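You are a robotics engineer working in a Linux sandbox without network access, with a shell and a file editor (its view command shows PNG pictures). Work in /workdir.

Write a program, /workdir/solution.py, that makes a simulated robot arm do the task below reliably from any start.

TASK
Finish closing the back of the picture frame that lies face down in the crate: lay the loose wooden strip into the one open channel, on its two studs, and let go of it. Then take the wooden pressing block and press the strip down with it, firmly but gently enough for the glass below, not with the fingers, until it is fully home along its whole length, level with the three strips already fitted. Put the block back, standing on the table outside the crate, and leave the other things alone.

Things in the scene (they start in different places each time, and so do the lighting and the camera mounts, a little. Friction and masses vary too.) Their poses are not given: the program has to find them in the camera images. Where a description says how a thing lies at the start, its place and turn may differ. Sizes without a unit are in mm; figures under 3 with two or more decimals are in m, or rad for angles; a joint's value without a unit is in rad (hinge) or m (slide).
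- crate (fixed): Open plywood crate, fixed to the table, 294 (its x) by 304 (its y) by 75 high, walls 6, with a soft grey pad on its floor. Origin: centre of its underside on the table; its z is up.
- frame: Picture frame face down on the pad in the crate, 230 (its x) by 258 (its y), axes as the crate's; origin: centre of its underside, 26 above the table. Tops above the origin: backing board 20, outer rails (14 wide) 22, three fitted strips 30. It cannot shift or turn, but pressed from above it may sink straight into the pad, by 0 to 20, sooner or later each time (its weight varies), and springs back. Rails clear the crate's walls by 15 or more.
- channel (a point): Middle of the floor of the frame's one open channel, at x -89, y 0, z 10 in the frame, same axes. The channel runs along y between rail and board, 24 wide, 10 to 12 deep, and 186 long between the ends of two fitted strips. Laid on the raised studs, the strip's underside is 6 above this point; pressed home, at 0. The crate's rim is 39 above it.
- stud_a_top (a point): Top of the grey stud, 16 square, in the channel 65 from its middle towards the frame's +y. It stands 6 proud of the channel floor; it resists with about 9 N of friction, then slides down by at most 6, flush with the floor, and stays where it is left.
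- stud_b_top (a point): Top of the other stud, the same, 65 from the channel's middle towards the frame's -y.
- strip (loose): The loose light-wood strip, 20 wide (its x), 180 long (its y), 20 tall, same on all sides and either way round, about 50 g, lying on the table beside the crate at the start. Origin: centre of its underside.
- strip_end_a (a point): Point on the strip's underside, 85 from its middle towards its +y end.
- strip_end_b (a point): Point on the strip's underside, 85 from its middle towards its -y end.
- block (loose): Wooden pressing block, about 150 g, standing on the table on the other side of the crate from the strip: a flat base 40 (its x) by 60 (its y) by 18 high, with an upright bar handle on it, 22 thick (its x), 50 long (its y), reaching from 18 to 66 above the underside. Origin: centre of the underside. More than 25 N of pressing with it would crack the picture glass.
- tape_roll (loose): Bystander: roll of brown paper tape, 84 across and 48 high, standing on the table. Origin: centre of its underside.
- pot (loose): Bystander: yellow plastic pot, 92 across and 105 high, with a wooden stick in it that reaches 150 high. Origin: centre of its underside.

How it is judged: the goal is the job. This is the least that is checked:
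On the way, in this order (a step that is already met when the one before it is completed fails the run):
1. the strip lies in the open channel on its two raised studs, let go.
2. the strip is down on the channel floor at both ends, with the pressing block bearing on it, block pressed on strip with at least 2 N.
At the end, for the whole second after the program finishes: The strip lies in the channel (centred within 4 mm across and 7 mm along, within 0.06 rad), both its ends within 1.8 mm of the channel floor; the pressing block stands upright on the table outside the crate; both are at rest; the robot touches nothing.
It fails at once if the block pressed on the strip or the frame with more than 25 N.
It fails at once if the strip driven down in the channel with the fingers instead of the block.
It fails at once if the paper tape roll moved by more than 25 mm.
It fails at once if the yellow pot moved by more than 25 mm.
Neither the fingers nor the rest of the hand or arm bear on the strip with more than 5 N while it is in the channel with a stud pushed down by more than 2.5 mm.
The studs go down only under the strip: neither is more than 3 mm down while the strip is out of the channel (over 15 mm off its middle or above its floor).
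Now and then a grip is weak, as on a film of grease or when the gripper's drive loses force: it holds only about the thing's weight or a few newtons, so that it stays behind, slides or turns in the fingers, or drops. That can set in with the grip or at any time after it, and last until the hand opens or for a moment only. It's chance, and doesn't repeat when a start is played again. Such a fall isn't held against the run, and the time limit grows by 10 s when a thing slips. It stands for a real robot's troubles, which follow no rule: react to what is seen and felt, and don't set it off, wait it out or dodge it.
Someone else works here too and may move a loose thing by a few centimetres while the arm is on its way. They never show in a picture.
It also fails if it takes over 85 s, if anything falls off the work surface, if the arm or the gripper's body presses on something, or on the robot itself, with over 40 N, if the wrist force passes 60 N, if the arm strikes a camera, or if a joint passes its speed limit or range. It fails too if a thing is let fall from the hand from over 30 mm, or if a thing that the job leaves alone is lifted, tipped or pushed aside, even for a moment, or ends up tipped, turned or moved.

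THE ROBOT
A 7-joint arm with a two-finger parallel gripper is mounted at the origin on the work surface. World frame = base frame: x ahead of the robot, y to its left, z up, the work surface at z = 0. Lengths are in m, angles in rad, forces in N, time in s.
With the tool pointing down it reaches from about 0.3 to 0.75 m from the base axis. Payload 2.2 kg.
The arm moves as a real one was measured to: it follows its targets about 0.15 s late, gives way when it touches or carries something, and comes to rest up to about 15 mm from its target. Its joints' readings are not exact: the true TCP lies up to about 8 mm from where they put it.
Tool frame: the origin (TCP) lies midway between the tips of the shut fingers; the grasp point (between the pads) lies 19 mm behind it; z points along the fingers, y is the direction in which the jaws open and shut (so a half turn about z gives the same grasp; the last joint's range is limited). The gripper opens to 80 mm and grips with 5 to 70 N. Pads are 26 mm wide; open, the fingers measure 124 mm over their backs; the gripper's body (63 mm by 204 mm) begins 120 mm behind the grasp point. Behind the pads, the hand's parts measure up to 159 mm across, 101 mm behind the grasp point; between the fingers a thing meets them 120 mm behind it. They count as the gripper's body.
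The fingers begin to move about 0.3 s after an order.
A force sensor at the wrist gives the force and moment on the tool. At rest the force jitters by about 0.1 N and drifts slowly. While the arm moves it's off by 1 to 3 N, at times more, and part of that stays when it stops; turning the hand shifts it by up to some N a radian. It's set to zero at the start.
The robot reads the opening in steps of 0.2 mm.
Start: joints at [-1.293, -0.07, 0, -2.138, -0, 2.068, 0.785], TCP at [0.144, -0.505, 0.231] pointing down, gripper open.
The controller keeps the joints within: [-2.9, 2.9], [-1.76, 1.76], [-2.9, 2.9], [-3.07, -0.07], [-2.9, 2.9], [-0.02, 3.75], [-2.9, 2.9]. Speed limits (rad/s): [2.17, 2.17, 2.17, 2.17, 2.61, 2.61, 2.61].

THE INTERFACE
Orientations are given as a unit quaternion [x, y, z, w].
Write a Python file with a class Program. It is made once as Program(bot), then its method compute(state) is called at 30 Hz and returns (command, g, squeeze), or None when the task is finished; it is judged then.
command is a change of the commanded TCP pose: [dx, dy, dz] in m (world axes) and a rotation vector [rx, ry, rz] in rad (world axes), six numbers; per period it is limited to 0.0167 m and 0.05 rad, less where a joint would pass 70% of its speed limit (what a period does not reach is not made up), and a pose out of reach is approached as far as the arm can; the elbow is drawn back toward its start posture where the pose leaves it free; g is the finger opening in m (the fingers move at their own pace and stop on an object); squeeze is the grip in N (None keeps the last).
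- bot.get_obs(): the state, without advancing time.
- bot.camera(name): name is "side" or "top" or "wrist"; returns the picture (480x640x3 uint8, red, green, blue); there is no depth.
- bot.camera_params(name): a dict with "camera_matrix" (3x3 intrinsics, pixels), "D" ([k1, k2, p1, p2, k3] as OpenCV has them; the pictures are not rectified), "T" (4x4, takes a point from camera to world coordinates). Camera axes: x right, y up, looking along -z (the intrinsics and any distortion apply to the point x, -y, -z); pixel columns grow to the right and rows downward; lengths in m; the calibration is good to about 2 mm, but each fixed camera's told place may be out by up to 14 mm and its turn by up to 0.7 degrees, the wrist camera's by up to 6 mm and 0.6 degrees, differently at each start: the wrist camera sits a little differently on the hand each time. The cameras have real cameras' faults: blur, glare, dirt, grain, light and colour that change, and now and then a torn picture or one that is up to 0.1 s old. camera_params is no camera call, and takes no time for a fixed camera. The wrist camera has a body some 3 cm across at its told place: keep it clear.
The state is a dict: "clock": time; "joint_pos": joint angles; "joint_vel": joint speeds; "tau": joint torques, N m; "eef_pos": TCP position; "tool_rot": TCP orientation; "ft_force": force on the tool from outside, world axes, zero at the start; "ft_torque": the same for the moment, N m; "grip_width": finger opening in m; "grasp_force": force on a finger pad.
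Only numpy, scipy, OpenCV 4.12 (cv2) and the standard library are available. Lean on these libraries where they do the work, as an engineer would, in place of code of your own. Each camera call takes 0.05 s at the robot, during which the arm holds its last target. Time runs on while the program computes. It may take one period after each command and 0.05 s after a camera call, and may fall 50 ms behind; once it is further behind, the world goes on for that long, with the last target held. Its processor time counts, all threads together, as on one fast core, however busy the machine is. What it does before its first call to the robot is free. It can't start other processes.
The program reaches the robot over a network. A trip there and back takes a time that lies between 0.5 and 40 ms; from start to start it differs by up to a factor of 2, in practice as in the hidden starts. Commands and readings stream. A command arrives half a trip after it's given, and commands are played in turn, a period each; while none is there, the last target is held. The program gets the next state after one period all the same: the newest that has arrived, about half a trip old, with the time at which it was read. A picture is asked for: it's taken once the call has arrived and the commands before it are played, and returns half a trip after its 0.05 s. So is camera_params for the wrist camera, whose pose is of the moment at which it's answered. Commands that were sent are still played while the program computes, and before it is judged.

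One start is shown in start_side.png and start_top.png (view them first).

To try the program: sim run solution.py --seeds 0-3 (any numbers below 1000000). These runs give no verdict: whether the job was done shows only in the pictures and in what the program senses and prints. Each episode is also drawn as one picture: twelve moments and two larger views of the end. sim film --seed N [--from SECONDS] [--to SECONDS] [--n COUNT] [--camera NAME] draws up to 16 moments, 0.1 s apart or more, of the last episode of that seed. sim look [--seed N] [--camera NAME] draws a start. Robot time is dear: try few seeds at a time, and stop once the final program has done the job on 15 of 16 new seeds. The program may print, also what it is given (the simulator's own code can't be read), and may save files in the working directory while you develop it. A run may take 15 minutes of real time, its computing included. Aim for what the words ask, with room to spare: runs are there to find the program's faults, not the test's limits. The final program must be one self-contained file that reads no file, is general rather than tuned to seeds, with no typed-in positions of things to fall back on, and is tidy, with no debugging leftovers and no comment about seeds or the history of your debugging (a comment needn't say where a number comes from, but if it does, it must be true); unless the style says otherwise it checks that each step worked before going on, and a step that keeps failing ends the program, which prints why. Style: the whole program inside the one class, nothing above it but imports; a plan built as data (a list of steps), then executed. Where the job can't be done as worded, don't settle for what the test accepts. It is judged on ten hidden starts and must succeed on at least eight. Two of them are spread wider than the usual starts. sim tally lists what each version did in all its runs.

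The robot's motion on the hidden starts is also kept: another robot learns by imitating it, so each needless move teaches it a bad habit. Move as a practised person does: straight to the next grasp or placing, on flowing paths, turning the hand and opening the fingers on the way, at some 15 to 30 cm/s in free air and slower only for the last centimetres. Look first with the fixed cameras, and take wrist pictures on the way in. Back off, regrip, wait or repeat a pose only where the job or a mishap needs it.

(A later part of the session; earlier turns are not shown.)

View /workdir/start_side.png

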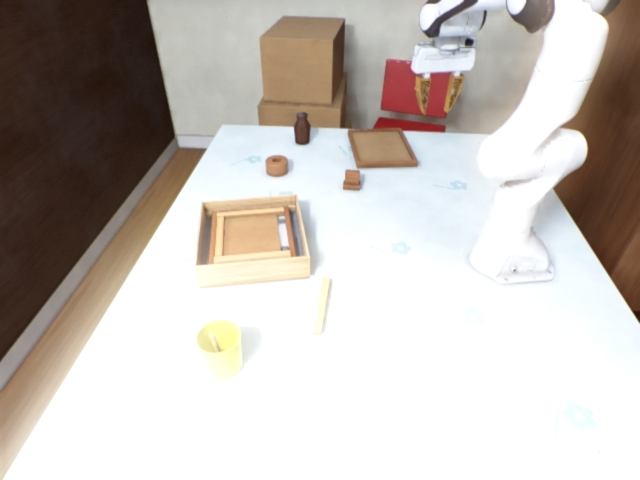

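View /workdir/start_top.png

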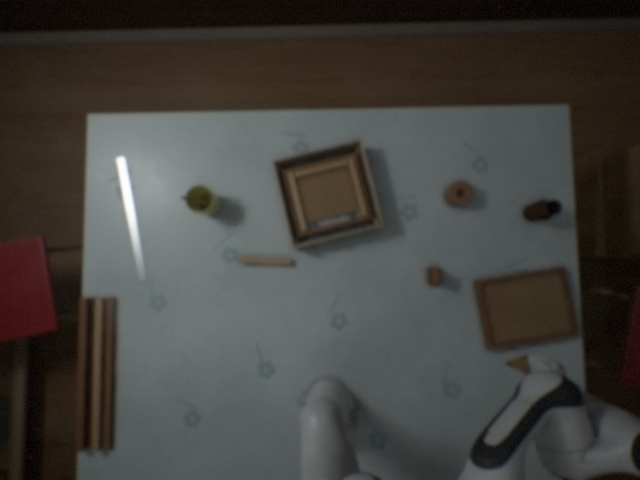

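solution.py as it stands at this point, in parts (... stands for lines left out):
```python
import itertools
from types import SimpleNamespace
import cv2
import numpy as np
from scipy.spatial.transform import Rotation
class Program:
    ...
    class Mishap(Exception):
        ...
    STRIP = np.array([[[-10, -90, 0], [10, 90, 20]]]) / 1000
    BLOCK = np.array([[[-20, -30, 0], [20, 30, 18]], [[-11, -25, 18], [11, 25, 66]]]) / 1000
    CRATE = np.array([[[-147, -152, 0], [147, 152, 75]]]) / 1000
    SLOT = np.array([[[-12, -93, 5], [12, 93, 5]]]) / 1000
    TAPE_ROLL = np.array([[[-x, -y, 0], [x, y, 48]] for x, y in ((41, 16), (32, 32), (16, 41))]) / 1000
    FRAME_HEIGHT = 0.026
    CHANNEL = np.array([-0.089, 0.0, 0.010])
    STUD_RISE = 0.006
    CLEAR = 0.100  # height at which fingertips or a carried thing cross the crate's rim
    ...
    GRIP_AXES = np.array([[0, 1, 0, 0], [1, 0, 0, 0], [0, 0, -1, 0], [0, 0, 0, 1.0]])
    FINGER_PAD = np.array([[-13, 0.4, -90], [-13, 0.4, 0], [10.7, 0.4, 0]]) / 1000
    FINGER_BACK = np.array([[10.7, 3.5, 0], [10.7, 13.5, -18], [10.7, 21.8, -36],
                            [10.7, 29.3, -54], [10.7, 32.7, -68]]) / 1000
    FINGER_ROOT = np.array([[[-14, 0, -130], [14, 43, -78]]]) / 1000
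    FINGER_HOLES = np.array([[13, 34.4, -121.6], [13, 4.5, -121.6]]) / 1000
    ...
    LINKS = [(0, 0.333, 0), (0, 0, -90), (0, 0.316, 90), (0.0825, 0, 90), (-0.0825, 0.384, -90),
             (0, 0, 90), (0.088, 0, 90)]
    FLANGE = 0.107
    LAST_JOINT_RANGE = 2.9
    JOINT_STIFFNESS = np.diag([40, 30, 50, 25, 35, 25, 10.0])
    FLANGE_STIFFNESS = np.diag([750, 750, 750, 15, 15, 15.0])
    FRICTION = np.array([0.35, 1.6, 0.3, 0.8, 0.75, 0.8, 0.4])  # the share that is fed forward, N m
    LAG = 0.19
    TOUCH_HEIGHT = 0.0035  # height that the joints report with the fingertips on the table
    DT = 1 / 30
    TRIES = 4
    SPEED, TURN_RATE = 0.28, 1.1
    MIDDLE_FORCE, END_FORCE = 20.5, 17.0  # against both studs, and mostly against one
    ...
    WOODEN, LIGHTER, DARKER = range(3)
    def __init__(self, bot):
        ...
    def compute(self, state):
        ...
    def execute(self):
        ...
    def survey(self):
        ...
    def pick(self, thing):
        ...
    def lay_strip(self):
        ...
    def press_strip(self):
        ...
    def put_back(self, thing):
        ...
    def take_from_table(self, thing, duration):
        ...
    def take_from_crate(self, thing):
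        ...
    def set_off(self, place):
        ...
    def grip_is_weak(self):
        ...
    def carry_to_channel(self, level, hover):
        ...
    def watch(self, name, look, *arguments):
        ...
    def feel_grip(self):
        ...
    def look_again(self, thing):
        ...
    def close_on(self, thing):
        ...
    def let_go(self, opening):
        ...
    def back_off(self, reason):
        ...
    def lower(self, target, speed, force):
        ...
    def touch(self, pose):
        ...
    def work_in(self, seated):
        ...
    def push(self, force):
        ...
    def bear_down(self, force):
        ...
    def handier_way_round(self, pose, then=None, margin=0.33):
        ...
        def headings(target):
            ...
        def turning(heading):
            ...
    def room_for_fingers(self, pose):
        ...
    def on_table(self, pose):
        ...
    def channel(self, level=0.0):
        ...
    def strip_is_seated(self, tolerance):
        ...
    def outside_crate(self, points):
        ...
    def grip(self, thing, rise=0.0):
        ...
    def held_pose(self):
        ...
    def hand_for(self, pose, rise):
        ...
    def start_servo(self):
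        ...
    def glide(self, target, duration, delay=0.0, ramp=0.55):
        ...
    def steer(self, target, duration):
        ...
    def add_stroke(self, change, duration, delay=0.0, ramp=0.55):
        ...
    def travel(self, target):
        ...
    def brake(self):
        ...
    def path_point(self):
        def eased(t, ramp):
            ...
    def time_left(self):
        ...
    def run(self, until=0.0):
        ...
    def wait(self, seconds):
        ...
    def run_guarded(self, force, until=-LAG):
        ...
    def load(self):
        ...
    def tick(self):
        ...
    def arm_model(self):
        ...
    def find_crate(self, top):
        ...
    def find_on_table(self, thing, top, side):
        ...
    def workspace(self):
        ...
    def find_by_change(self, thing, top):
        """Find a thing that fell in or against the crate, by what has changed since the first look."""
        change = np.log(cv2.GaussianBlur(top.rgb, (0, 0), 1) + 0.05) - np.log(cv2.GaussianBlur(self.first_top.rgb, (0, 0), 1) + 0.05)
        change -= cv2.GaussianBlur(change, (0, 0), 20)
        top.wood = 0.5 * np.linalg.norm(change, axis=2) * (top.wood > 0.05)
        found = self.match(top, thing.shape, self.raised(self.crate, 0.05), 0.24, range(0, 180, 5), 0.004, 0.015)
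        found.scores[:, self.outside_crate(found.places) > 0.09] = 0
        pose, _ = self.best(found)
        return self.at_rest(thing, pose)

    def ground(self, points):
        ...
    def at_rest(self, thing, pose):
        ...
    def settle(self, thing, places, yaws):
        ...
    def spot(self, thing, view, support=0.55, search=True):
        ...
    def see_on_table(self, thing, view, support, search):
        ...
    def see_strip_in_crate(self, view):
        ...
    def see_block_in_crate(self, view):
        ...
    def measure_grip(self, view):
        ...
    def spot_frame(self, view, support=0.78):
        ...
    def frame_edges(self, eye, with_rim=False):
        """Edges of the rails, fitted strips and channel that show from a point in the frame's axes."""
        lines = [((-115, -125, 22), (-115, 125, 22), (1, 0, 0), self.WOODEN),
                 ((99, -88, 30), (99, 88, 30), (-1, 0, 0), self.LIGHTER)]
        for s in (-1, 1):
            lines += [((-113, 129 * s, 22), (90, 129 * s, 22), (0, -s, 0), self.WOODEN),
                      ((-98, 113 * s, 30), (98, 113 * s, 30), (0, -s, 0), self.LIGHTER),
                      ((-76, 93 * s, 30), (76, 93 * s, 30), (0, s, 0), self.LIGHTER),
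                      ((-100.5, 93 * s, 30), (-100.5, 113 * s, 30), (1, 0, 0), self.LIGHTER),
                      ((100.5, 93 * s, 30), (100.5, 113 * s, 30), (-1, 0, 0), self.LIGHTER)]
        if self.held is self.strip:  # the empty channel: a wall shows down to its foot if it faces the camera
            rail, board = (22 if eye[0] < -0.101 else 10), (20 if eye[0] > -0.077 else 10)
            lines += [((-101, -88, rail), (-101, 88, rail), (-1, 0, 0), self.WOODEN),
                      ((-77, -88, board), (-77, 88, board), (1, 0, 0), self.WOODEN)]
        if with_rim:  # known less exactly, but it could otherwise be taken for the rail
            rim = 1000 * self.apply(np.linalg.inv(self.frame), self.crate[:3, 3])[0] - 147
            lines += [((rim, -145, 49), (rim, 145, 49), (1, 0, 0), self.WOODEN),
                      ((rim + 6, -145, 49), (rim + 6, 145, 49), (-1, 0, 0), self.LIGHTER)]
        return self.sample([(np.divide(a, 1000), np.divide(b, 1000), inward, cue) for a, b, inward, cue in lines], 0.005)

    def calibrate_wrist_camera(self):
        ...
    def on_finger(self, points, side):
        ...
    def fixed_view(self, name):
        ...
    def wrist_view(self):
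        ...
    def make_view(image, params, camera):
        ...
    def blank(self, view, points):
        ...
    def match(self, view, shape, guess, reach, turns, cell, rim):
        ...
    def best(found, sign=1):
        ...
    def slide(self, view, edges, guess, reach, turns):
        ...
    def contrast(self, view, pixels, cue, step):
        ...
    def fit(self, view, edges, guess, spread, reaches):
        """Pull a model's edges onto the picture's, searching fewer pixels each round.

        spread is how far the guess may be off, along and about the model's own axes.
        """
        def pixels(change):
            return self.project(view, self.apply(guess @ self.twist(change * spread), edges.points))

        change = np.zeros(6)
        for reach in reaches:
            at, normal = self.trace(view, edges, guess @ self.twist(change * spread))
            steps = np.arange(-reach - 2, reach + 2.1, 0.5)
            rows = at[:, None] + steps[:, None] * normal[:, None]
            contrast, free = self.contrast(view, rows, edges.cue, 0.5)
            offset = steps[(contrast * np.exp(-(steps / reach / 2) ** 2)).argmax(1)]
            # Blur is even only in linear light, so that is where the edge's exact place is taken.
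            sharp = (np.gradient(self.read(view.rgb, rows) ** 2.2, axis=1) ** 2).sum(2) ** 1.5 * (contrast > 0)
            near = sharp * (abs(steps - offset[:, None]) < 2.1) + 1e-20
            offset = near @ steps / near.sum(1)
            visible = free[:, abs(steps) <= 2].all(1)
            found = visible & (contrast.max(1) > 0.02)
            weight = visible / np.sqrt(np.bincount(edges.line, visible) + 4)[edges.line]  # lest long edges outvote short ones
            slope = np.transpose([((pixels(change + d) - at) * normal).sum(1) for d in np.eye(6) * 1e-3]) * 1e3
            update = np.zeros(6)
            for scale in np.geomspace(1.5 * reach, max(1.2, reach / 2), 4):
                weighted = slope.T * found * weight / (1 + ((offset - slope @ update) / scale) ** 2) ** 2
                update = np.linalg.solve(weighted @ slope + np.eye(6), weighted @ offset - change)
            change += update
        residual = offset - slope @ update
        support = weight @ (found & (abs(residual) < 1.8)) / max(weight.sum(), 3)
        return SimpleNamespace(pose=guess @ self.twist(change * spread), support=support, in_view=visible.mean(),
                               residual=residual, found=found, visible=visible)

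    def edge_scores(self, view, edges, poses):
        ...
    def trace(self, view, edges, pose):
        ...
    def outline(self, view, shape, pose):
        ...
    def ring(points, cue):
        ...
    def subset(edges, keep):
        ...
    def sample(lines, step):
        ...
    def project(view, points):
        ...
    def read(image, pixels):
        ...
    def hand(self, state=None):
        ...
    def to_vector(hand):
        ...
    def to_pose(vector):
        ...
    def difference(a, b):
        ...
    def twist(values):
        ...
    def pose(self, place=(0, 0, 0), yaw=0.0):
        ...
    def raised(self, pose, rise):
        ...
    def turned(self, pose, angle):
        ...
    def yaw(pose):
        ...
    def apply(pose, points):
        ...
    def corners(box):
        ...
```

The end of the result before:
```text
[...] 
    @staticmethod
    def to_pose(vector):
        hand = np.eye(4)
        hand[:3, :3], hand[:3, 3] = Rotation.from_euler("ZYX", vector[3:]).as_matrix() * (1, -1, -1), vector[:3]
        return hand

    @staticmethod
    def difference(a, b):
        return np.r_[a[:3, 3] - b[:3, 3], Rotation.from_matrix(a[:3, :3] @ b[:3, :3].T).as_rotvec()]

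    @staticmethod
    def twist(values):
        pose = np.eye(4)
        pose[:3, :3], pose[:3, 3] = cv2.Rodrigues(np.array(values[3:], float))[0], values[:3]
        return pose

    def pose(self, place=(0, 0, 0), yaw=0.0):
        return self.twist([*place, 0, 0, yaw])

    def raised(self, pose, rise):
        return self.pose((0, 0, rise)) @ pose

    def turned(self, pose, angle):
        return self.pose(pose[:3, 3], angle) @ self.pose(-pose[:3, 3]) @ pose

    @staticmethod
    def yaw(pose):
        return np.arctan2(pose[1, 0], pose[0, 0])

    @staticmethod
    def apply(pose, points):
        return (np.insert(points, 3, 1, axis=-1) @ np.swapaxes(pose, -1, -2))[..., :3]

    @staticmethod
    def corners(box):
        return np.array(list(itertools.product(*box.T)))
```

```bash
cd /workdir && cp solution.py sol_pre_tidy.py && python - <<'E'
s=open('solution.py').read()
def rep(a,b):
    global s
    assert s.count(a)==1,a
    s=s.replace(a,b)
rep("""        change = np.log(cv2.GaussianBlur(top.rgb, (0, 0), 1) + 0.05) - np.log(cv2.GaussianBlur(self.first_top.rgb, (0, 0), 1) + 0.05)
        change -= cv2.GaussianBlur(change, (0, 0), 20)
""","""        now, first = (np.log(cv2.GaussianBlur(view.rgb, (0, 0), 1) + 0.05) for view in (top, self.first_top))
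        change = now - first - cv2.GaussianBlur(now - first, (0, 0), 20)
""")
rep("""            weight = visible / np.sqrt(np.bincount(edges.line, visible) + 4)[edges.line]  # lest long edges outvote short ones
""","""            # Weighted by line, lest long edges outvote short ones.
            weight = visible / np.sqrt(np.bincount(edges.line, visible) + 4)[edges.line]
""")
rep("""support=support, in_view=visible.mean(),
                               residual=residual, found=found, visible=visible)""","support=support, in_view=visible.mean())")
rep("""        return self.sample([(np.divide(a, 1000), np.divide(b, 1000), inward, cue) for a, b, inward, cue in lines], 0.005)
""","""        return self.sample([(np.divide(a, 1000), np.divide(b, 1000), *rest) for a, b, *rest in lines], 0.005)
""")
open('solution.py','w').write(s)
E
awk 'length>120{print FILENAME": "FNR}' solution.py; python -m pyflakes solution.py 2>&1 | head; grep -n "\.residual\|\.found\|\.visible" solution.py; time sim run solution.py --seeds 100-103
```

```text
seed 100: ran (32.85 s, 0.62 s of it while the program computed)
  peaks (forces smoothed over 0.04 s; joint_speed as a share of its limit): {'wrist_N': 19.21, 'joint_speed': 0.58}
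  printed:
    Done: the strip is home and the block is back on the table.
seed 101: ran (31.52 s, 0.39 s of it while the program computed)
  peaks (forces smoothed over 0.04 s; joint_speed as a share of its limit): {'wrist_N': 18.78, 'joint_speed': 0.31}
  printed:
    Done: the strip is home and the block is back on the table.
seed 102: ran (31.8 s, 0.49 s of it while the program computed)
  peaks (forces smoothed over 0.04 s; joint_speed as a share of its limit): {'wrist_N': 18.23, 'joint_speed': 0.33}; upsets: ['strip was moved 26 mm at 2.1 s']
  printed:
    Done: the strip is home and the block is back on the table.
seed 103: ran (30.03 s, 0.45 s of it while the program computed)
  peaks (forces smoothed over 0.04 s; joint_speed as a share of its limit): {'wrist_N': 18.32, 'joint_speed': 0.37}; upsets: ['strip was moved 18 mm at 3.1 s']
  printed:
    Done: the strip is home and the block is back on the table.
seed 100 drawn, picture: /workdir/pics/film_63_100.png
seed 101 drawn, picture: /workdir/pics/film_63_101.png
seed 102 drawn, picture: /workdir/pics/film_63_102.png
seed 103 drawn, picture: /workdir/pics/film_63_103.png
4 run

real	0m39.584s
user	0m0.027s
sys	0m0.007s
```

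View /workdir/pics/film_63_100.png

View /workdir/pics/film_63_102.png

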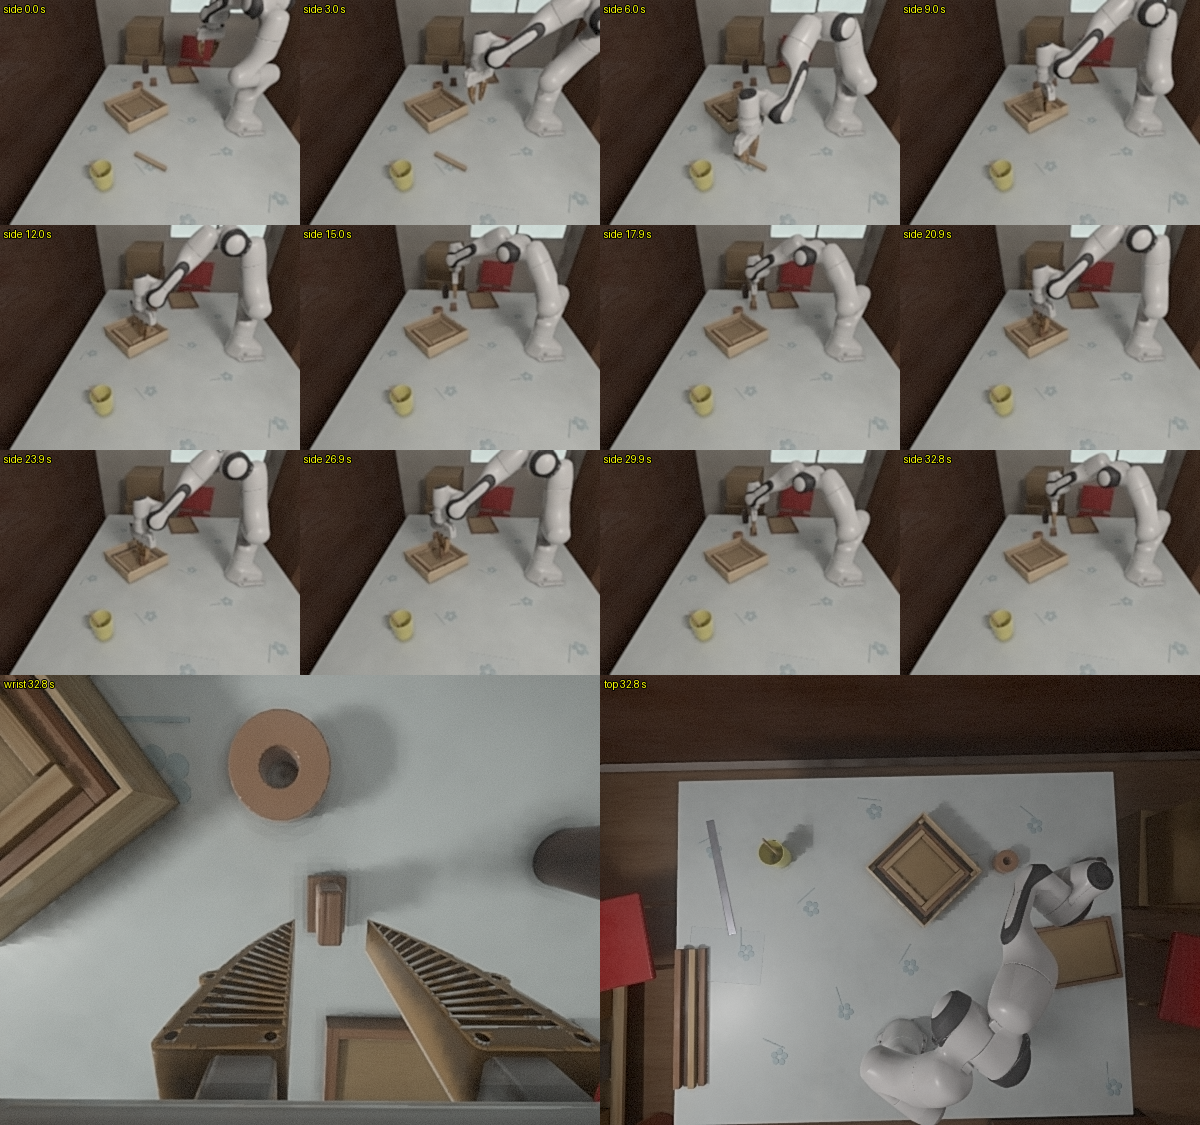

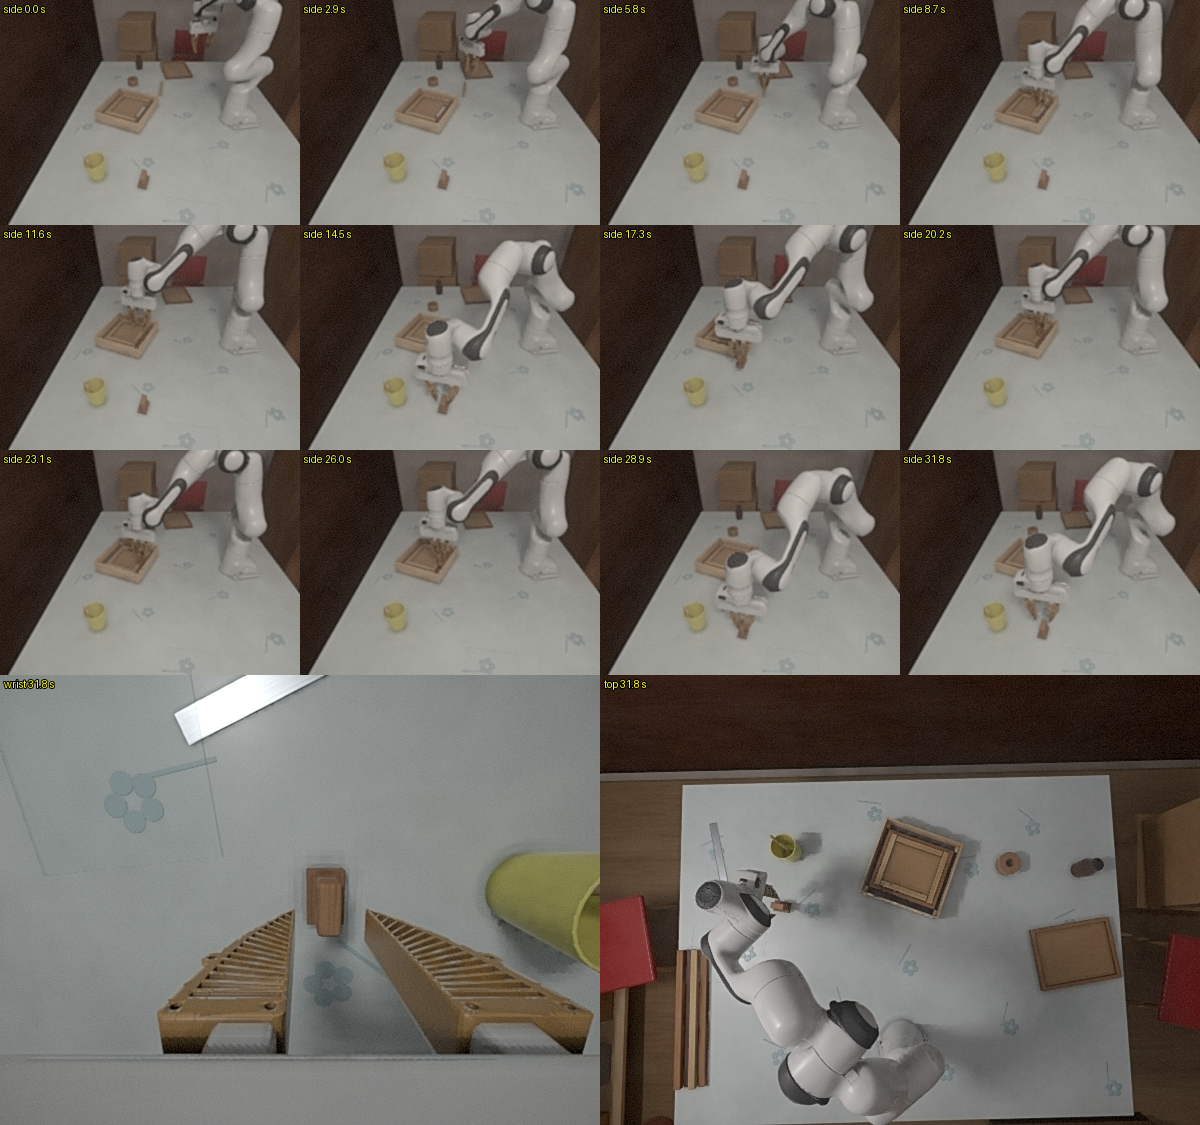

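```bash
cd /workdir && sim run solution.py --seeds 104-109
```

```text
seed 104: ran (31.86 s, 0.57 s of it while the program computed)
  peaks (forces smoothed over 0.04 s; joint_speed as a share of its limit): {'wrist_N': 18.11, 'joint_speed': 0.37}
  printed:
    Done: the strip is home and the block is back on the table.
seed 105: ran (29.67 s, 0.71 s of it while the program computed)
  peaks (forces smoothed over 0.04 s; joint_speed as a share of its limit): {'wrist_N': 18.13, 'joint_speed': 0.41}; upsets: ['strip was moved 29 mm at 1.8 s']
  printed:
    Done: the strip is home and the block is back on the table.
seed 106: ran (29.37 s, 0.55 s of it while the program computed)
  peaks (forces smoothed over 0.04 s; joint_speed as a share of its limit): {'wrist_N': 19.58, 'joint_speed': 0.45}
  printed:
    Done: the strip is home and the block is back on the table.
seed 107: ran (28.67 s, 0.57 s of it while the program computed)
  peaks (forces smoothed over 0.04 s; joint_speed as a share of its limit): {'wrist_N': 17.87, 'joint_speed': 0.64}
  printed:
    Done: the strip is home and the block is back on the table.
seed 108: ran (28.47 s, 0.68 s of it while the program computed)
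  peaks (forces smoothed over 0.04 s; joint_speed as a share of its limit): {'wrist_N': 18.75, 'joint_speed': 0.39}; upsets: ['strip was moved 27 mm at 2.0 s']
  printed:
    Done: the strip is home and the block is back on the table.
seed 109: ran (31.82 s, 0.32 s of it while the program computed)
  peaks (forces smoothed over 0.04 s; joint_speed as a share of its limit): {'wrist_N': 18.39, 'joint_speed': 0.58}
  printed:
    Done: the strip is home and the block is back on the table.
seed 104 drawn, picture: /workdir/pics/film_69_104.png
seed 105 drawn, picture: /workdir/pics/film_69_105.png
seed 106 drawn, picture: /workdir/pics/film_69_106.png
seed 107 drawn, picture: /workdir/pics/film_69_107.png
seed 108 drawn, picture: /workdir/pics/film_69_108.png
seed 109 drawn, picture: /workdir/pics/film_69_109.png
6 run
```

```bash
cd /workdir && sim run solution.py --seeds 110-115; sim tally | tail -30
```

```text
seed 110: ran (31.56 s, 0.51 s of it while the program computed)
  peaks (forces smoothed over 0.04 s; joint_speed as a share of its limit): {'wrist_N': 18.17, 'joint_speed': 0.54}
  printed:
    Done: the strip is home and the block is back on the table.
seed 111: ran (33.67 s, 0.48 s of it while the program computed)
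  peaks (forces smoothed over 0.04 s; joint_speed as a share of its limit): {'wrist_N': 18.27, 'joint_speed': 0.37}
  printed:
    Done: the strip is home and the block is back on the table.
seed 112: ran (31.49 s, 0.54 s of it while the program computed)
  peaks (forces smoothed over 0.04 s; joint_speed as a share of its limit): {'wrist_N': 18.89, 'joint_speed': 0.32}
  printed:
    Done: the strip is home and the block is back on the table.
seed 113: ran (31.97 s, 0.68 s of it while the program computed)
  peaks (forces smoothed over 0.04 s; joint_speed as a share of its limit): {'wrist_N': 18.08, 'joint_speed': 0.55}
  printed:
    The grip on the strip is weak: gripping again.
    Done: the strip is home and the block is back on the table.
seed 114: ran (31.83 s, 0.59 s of it while the program computed)
  peaks (forces smoothed over 0.04 s; joint_speed as a share of its limit): {'wrist_N': 18.49, 'joint_speed': 0.37}
  printed:
    Done: the strip is home and the block is back on the table.
seed 115: ran (28.12 s, 0.62 s of it while the program computed)
  peaks (forces smoothed over 0.04 s; joint_speed as a share of its limit): {'wrist_N': 17.88, 'joint_speed': 0.61}
  printed:
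    Done: the strip is home and the block is back on the table.
seed 110 drawn, picture: /workdir/pics/film_75_110.png
seed 111 drawn, picture: /workdir/pics/film_75_111.png
seed 112 drawn, picture: /workdir/pics/film_75_112.png
seed 113 drawn, picture: /workdir/pics/film_75_113.png
seed 114 drawn, picture: /workdir/pics/film_75_114.png
seed 115 drawn, picture: /workdir/pics/film_75_115.png
6 run
versions 1-7: 48 runs
version 8, dev.py: 1 runs, on seeds 16; peak wrist force 19 N, highest fall 0 mm, largest shift of a thing to be left alone 0 mm
version 9, dev.py: 1 runs, on seeds 17; peak wrist force 18 N, highest fall 0 mm, largest shift of a thing to be left alone 0 mm
version 10, dev.py: 1 runs, on seeds 18; peak wrist force 18 N, highest fall 10 mm, largest shift of a thing to be left alone 0 mm
version 11, dev.py: 1 runs, on seeds 19; peak wrist force 27 N, highest fall 62 mm, largest shift of a thing to be left alone 0 mm
version 12, dev.py: 1 runs, on seeds 20; peak wrist force 21 N, highest fall 8 mm, largest shift of a thing to be left alone 0 mm
version 13, dev.py: 1 runs, on seeds 21; peak wrist force 19 N, highest fall 0 mm, largest shift of a thing to be left alone 0 mm
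version 14, dev.py: 1 runs, on seeds 22; peak wrist force 19 N, highest fall 2 mm, largest shift of a thing to be left alone 0 mm
version 15, dev.py: 1 runs, on seeds 21; peak wrist force 18 N, highest fall 3 mm, largest shift of a thing to be left alone 0 mm
version 16, dev.py: 1 runs, on seeds 23; peak wrist force 21 N, highest fall 4 mm, largest shift of a thing to be left alone 0 mm
version 17, dev.py: 1 runs, on seeds 24; peak wrist force 18 N, highest fall 70 mm, largest shift of a thing to be left alone 0 mm
version 18, dev.py: 1 runs, on seeds 25; peak wrist force 18 N, highest fall 9 mm, largest shift of a thing to be left alone 0 mm
version 19, solution.py as it stands: 16 runs, on seeds 100-115; peak wrist force 20 N, highest fall 0 mm, largest shift of a thing to be left alone 0 mm
```

```bash
cd /workdir && python - <<'E'
import cv2,glob,numpy as np
for k,rng in enumerate((range(100,108),range(108,116))):
    t=[]
    for s in rng:
        im=cv2.imread(sorted(glob.glob(f'pics/film_*_{s}.png'))[-1])[675:]
        im=cv2.resize(im,None,fx=.8,fy=.8,interpolation=cv2.INTER_AREA)
        cv2.putText(im,str(s),(10,50),0,1,(0,0,255),2); t.append(im)
    cv2.imwrite(f'pics/end{k}.png',np.vstack([np.hstack(t[i:i+2]) for i in range(0,8,2)]))
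E
sim film --seed 113 --camera wrist --from 20 --to 28 --n 9
```

View /workdir/pics/end0.png

View /workdir/pics/end1.png

```text
picture: /workdir/pics/part_0_113.png
```

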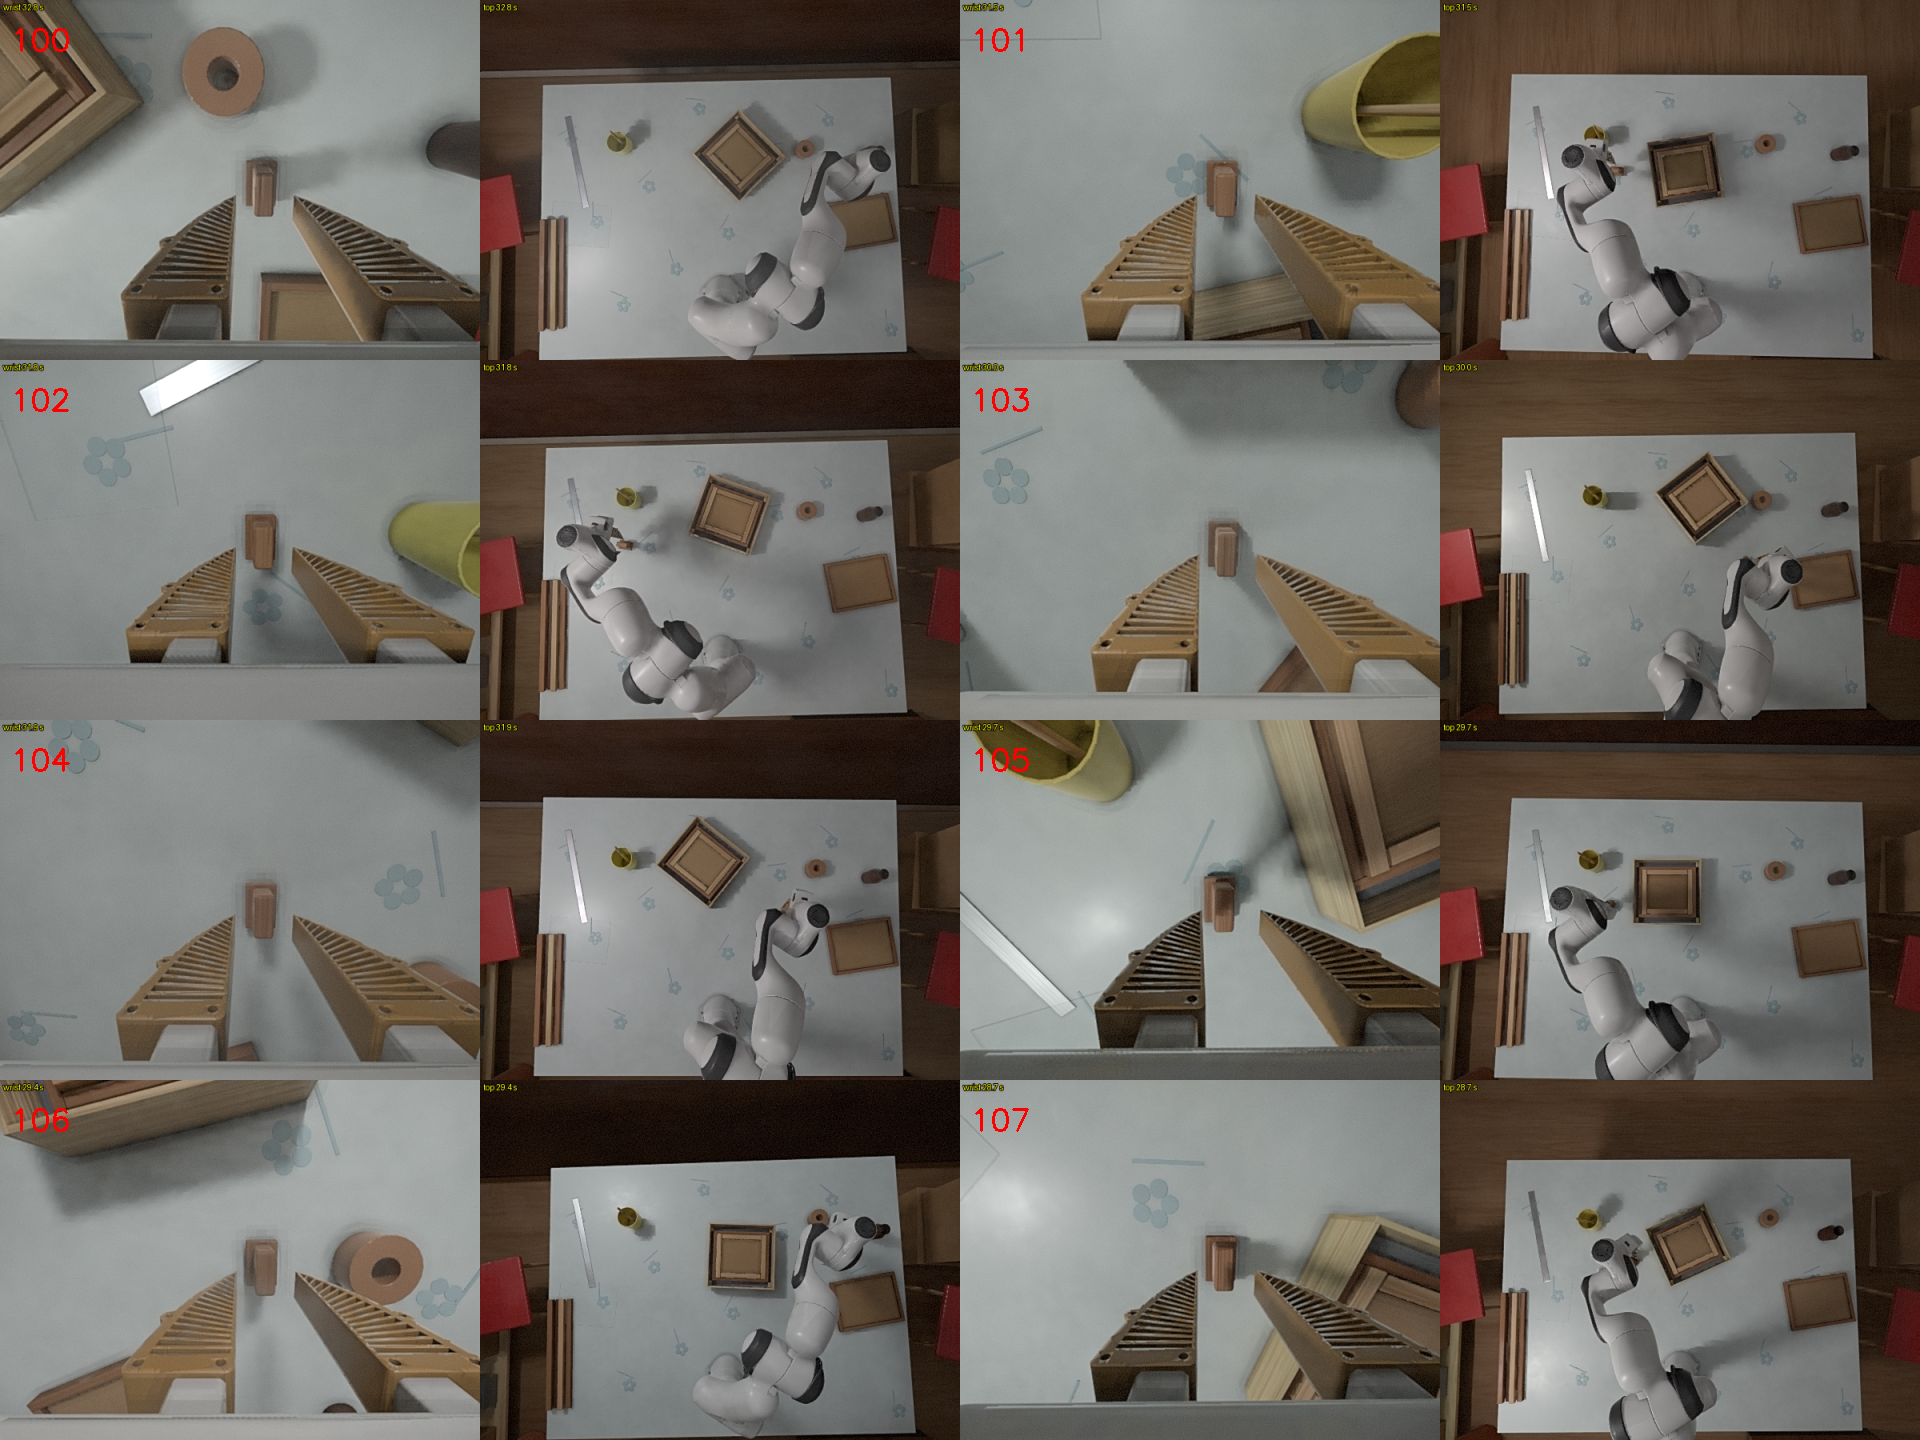

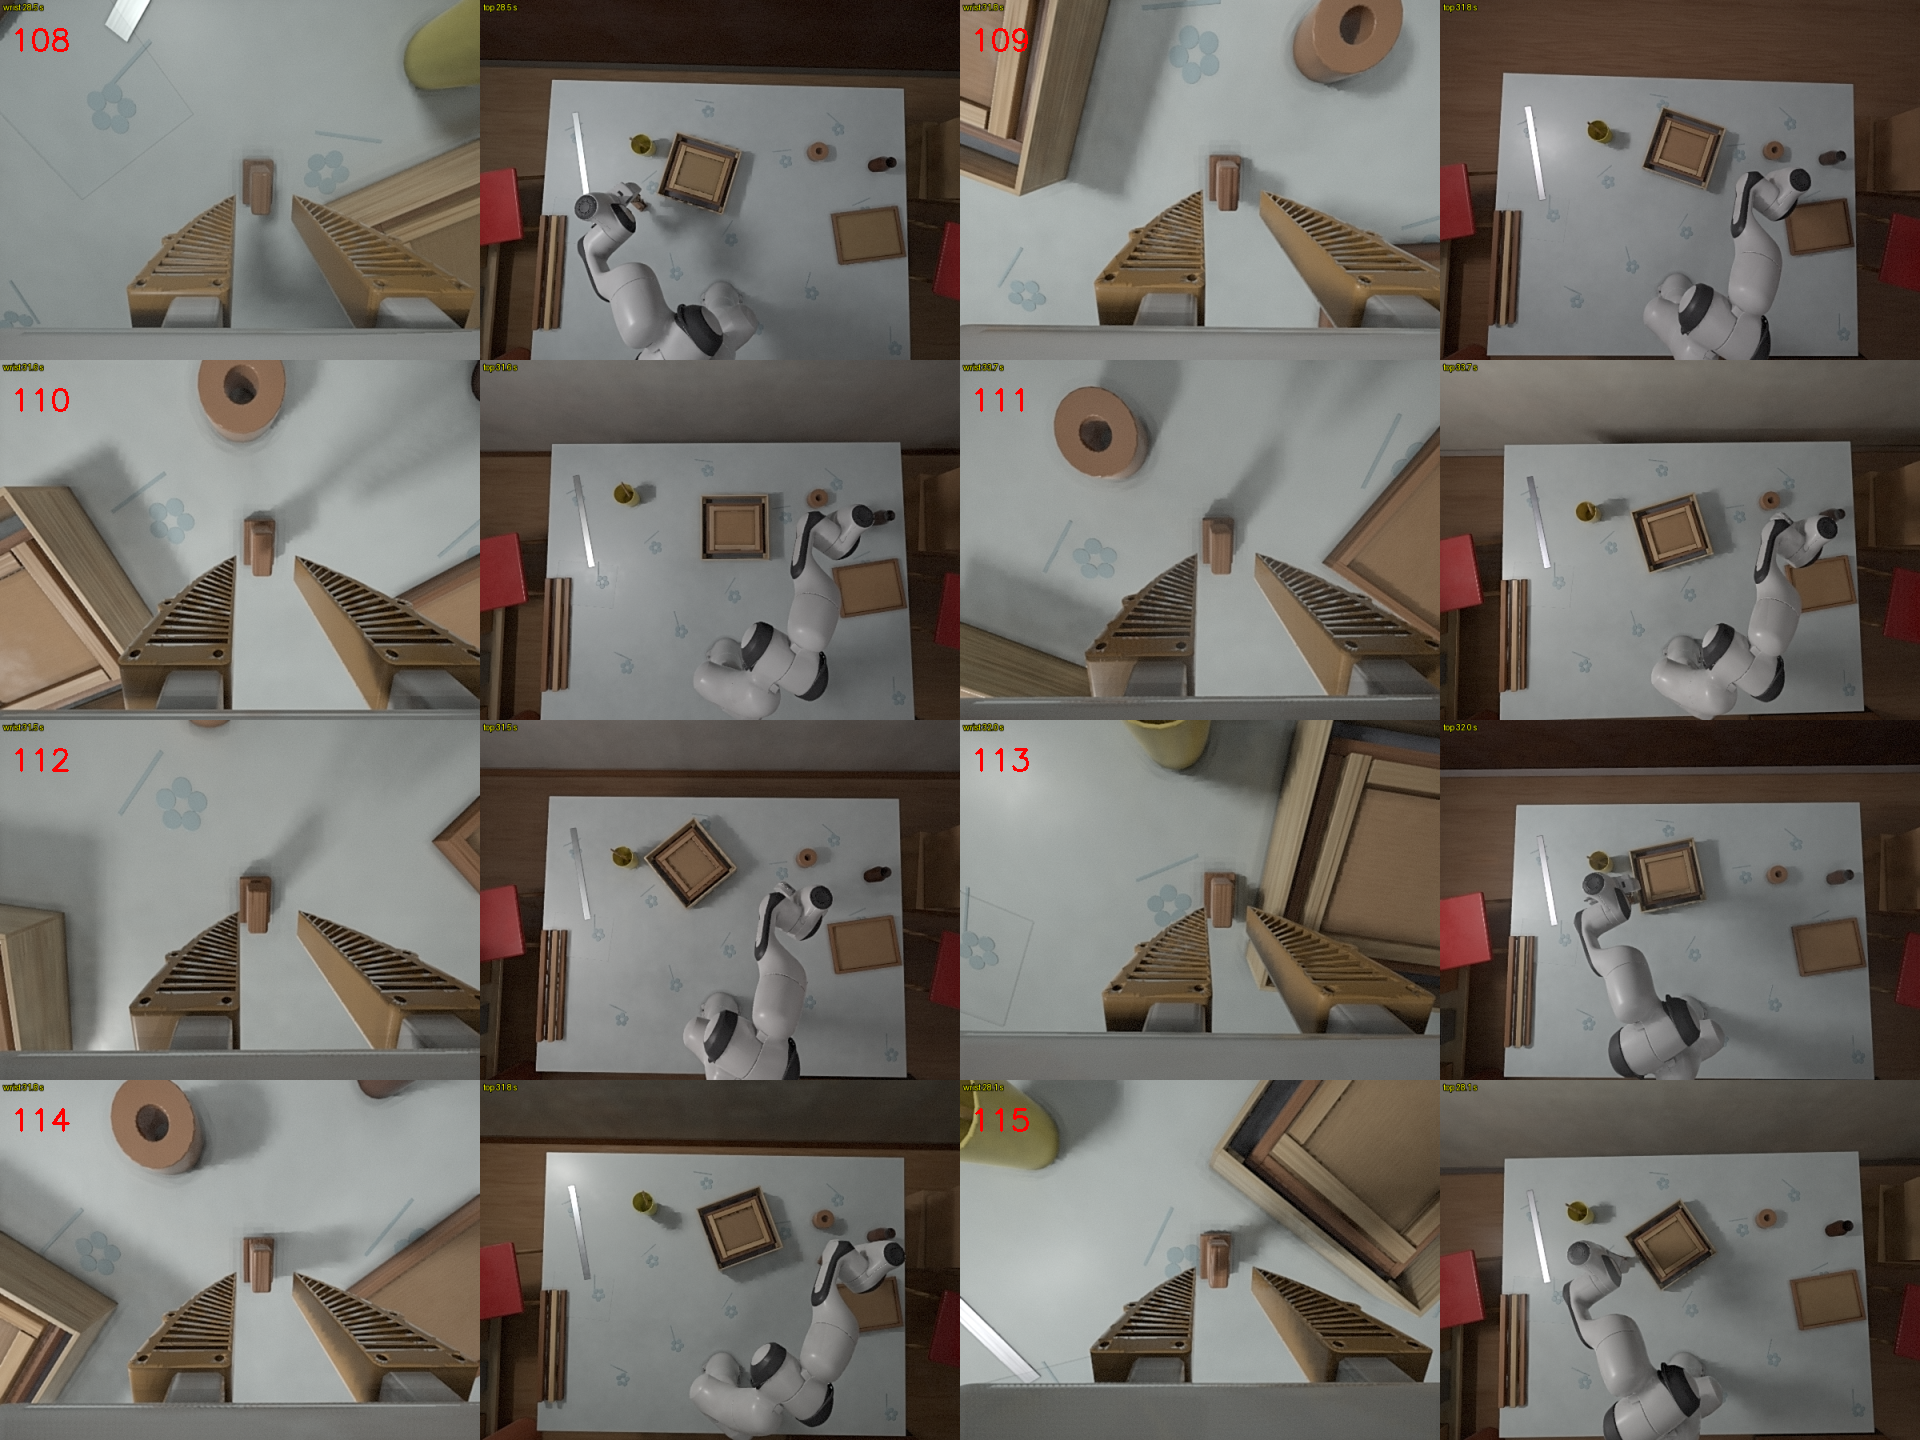

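View /workdir/pics/part_0_113.png

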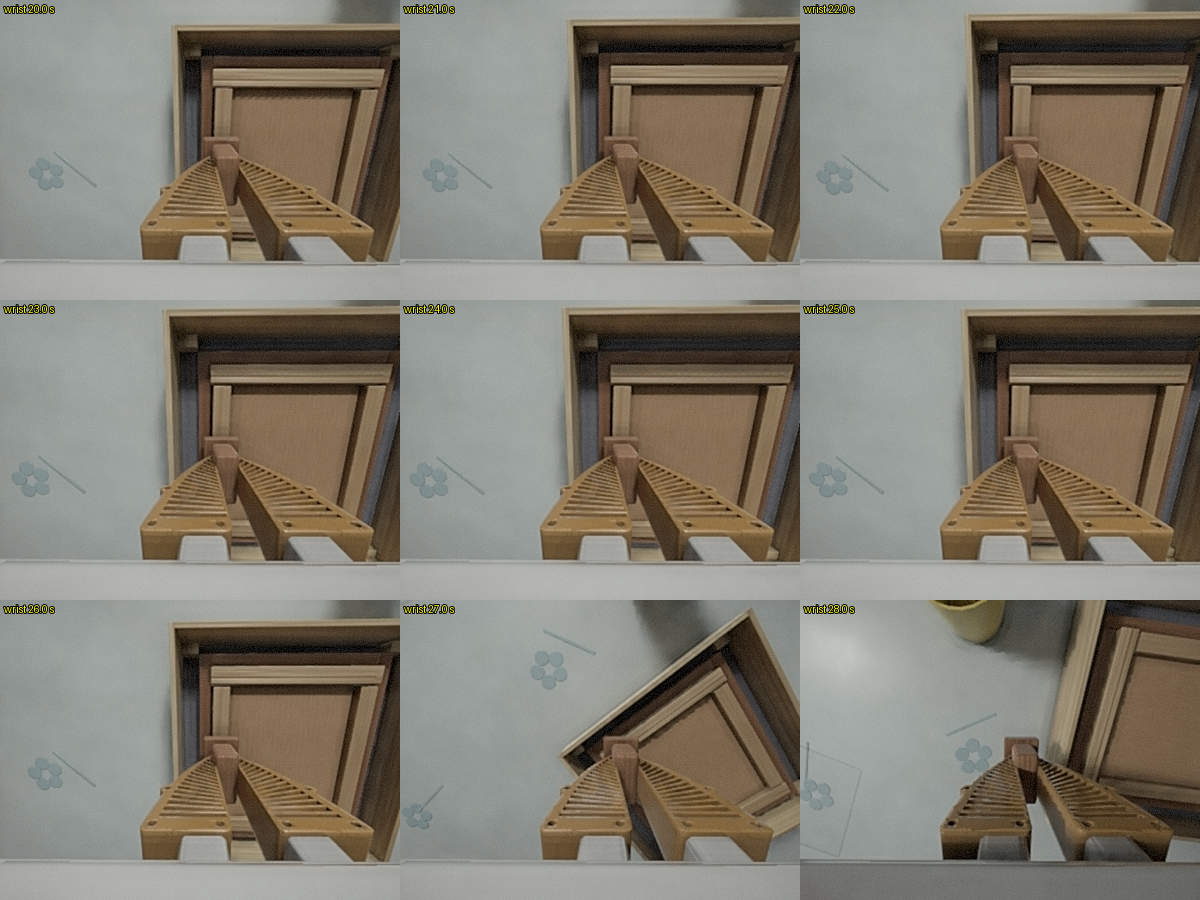

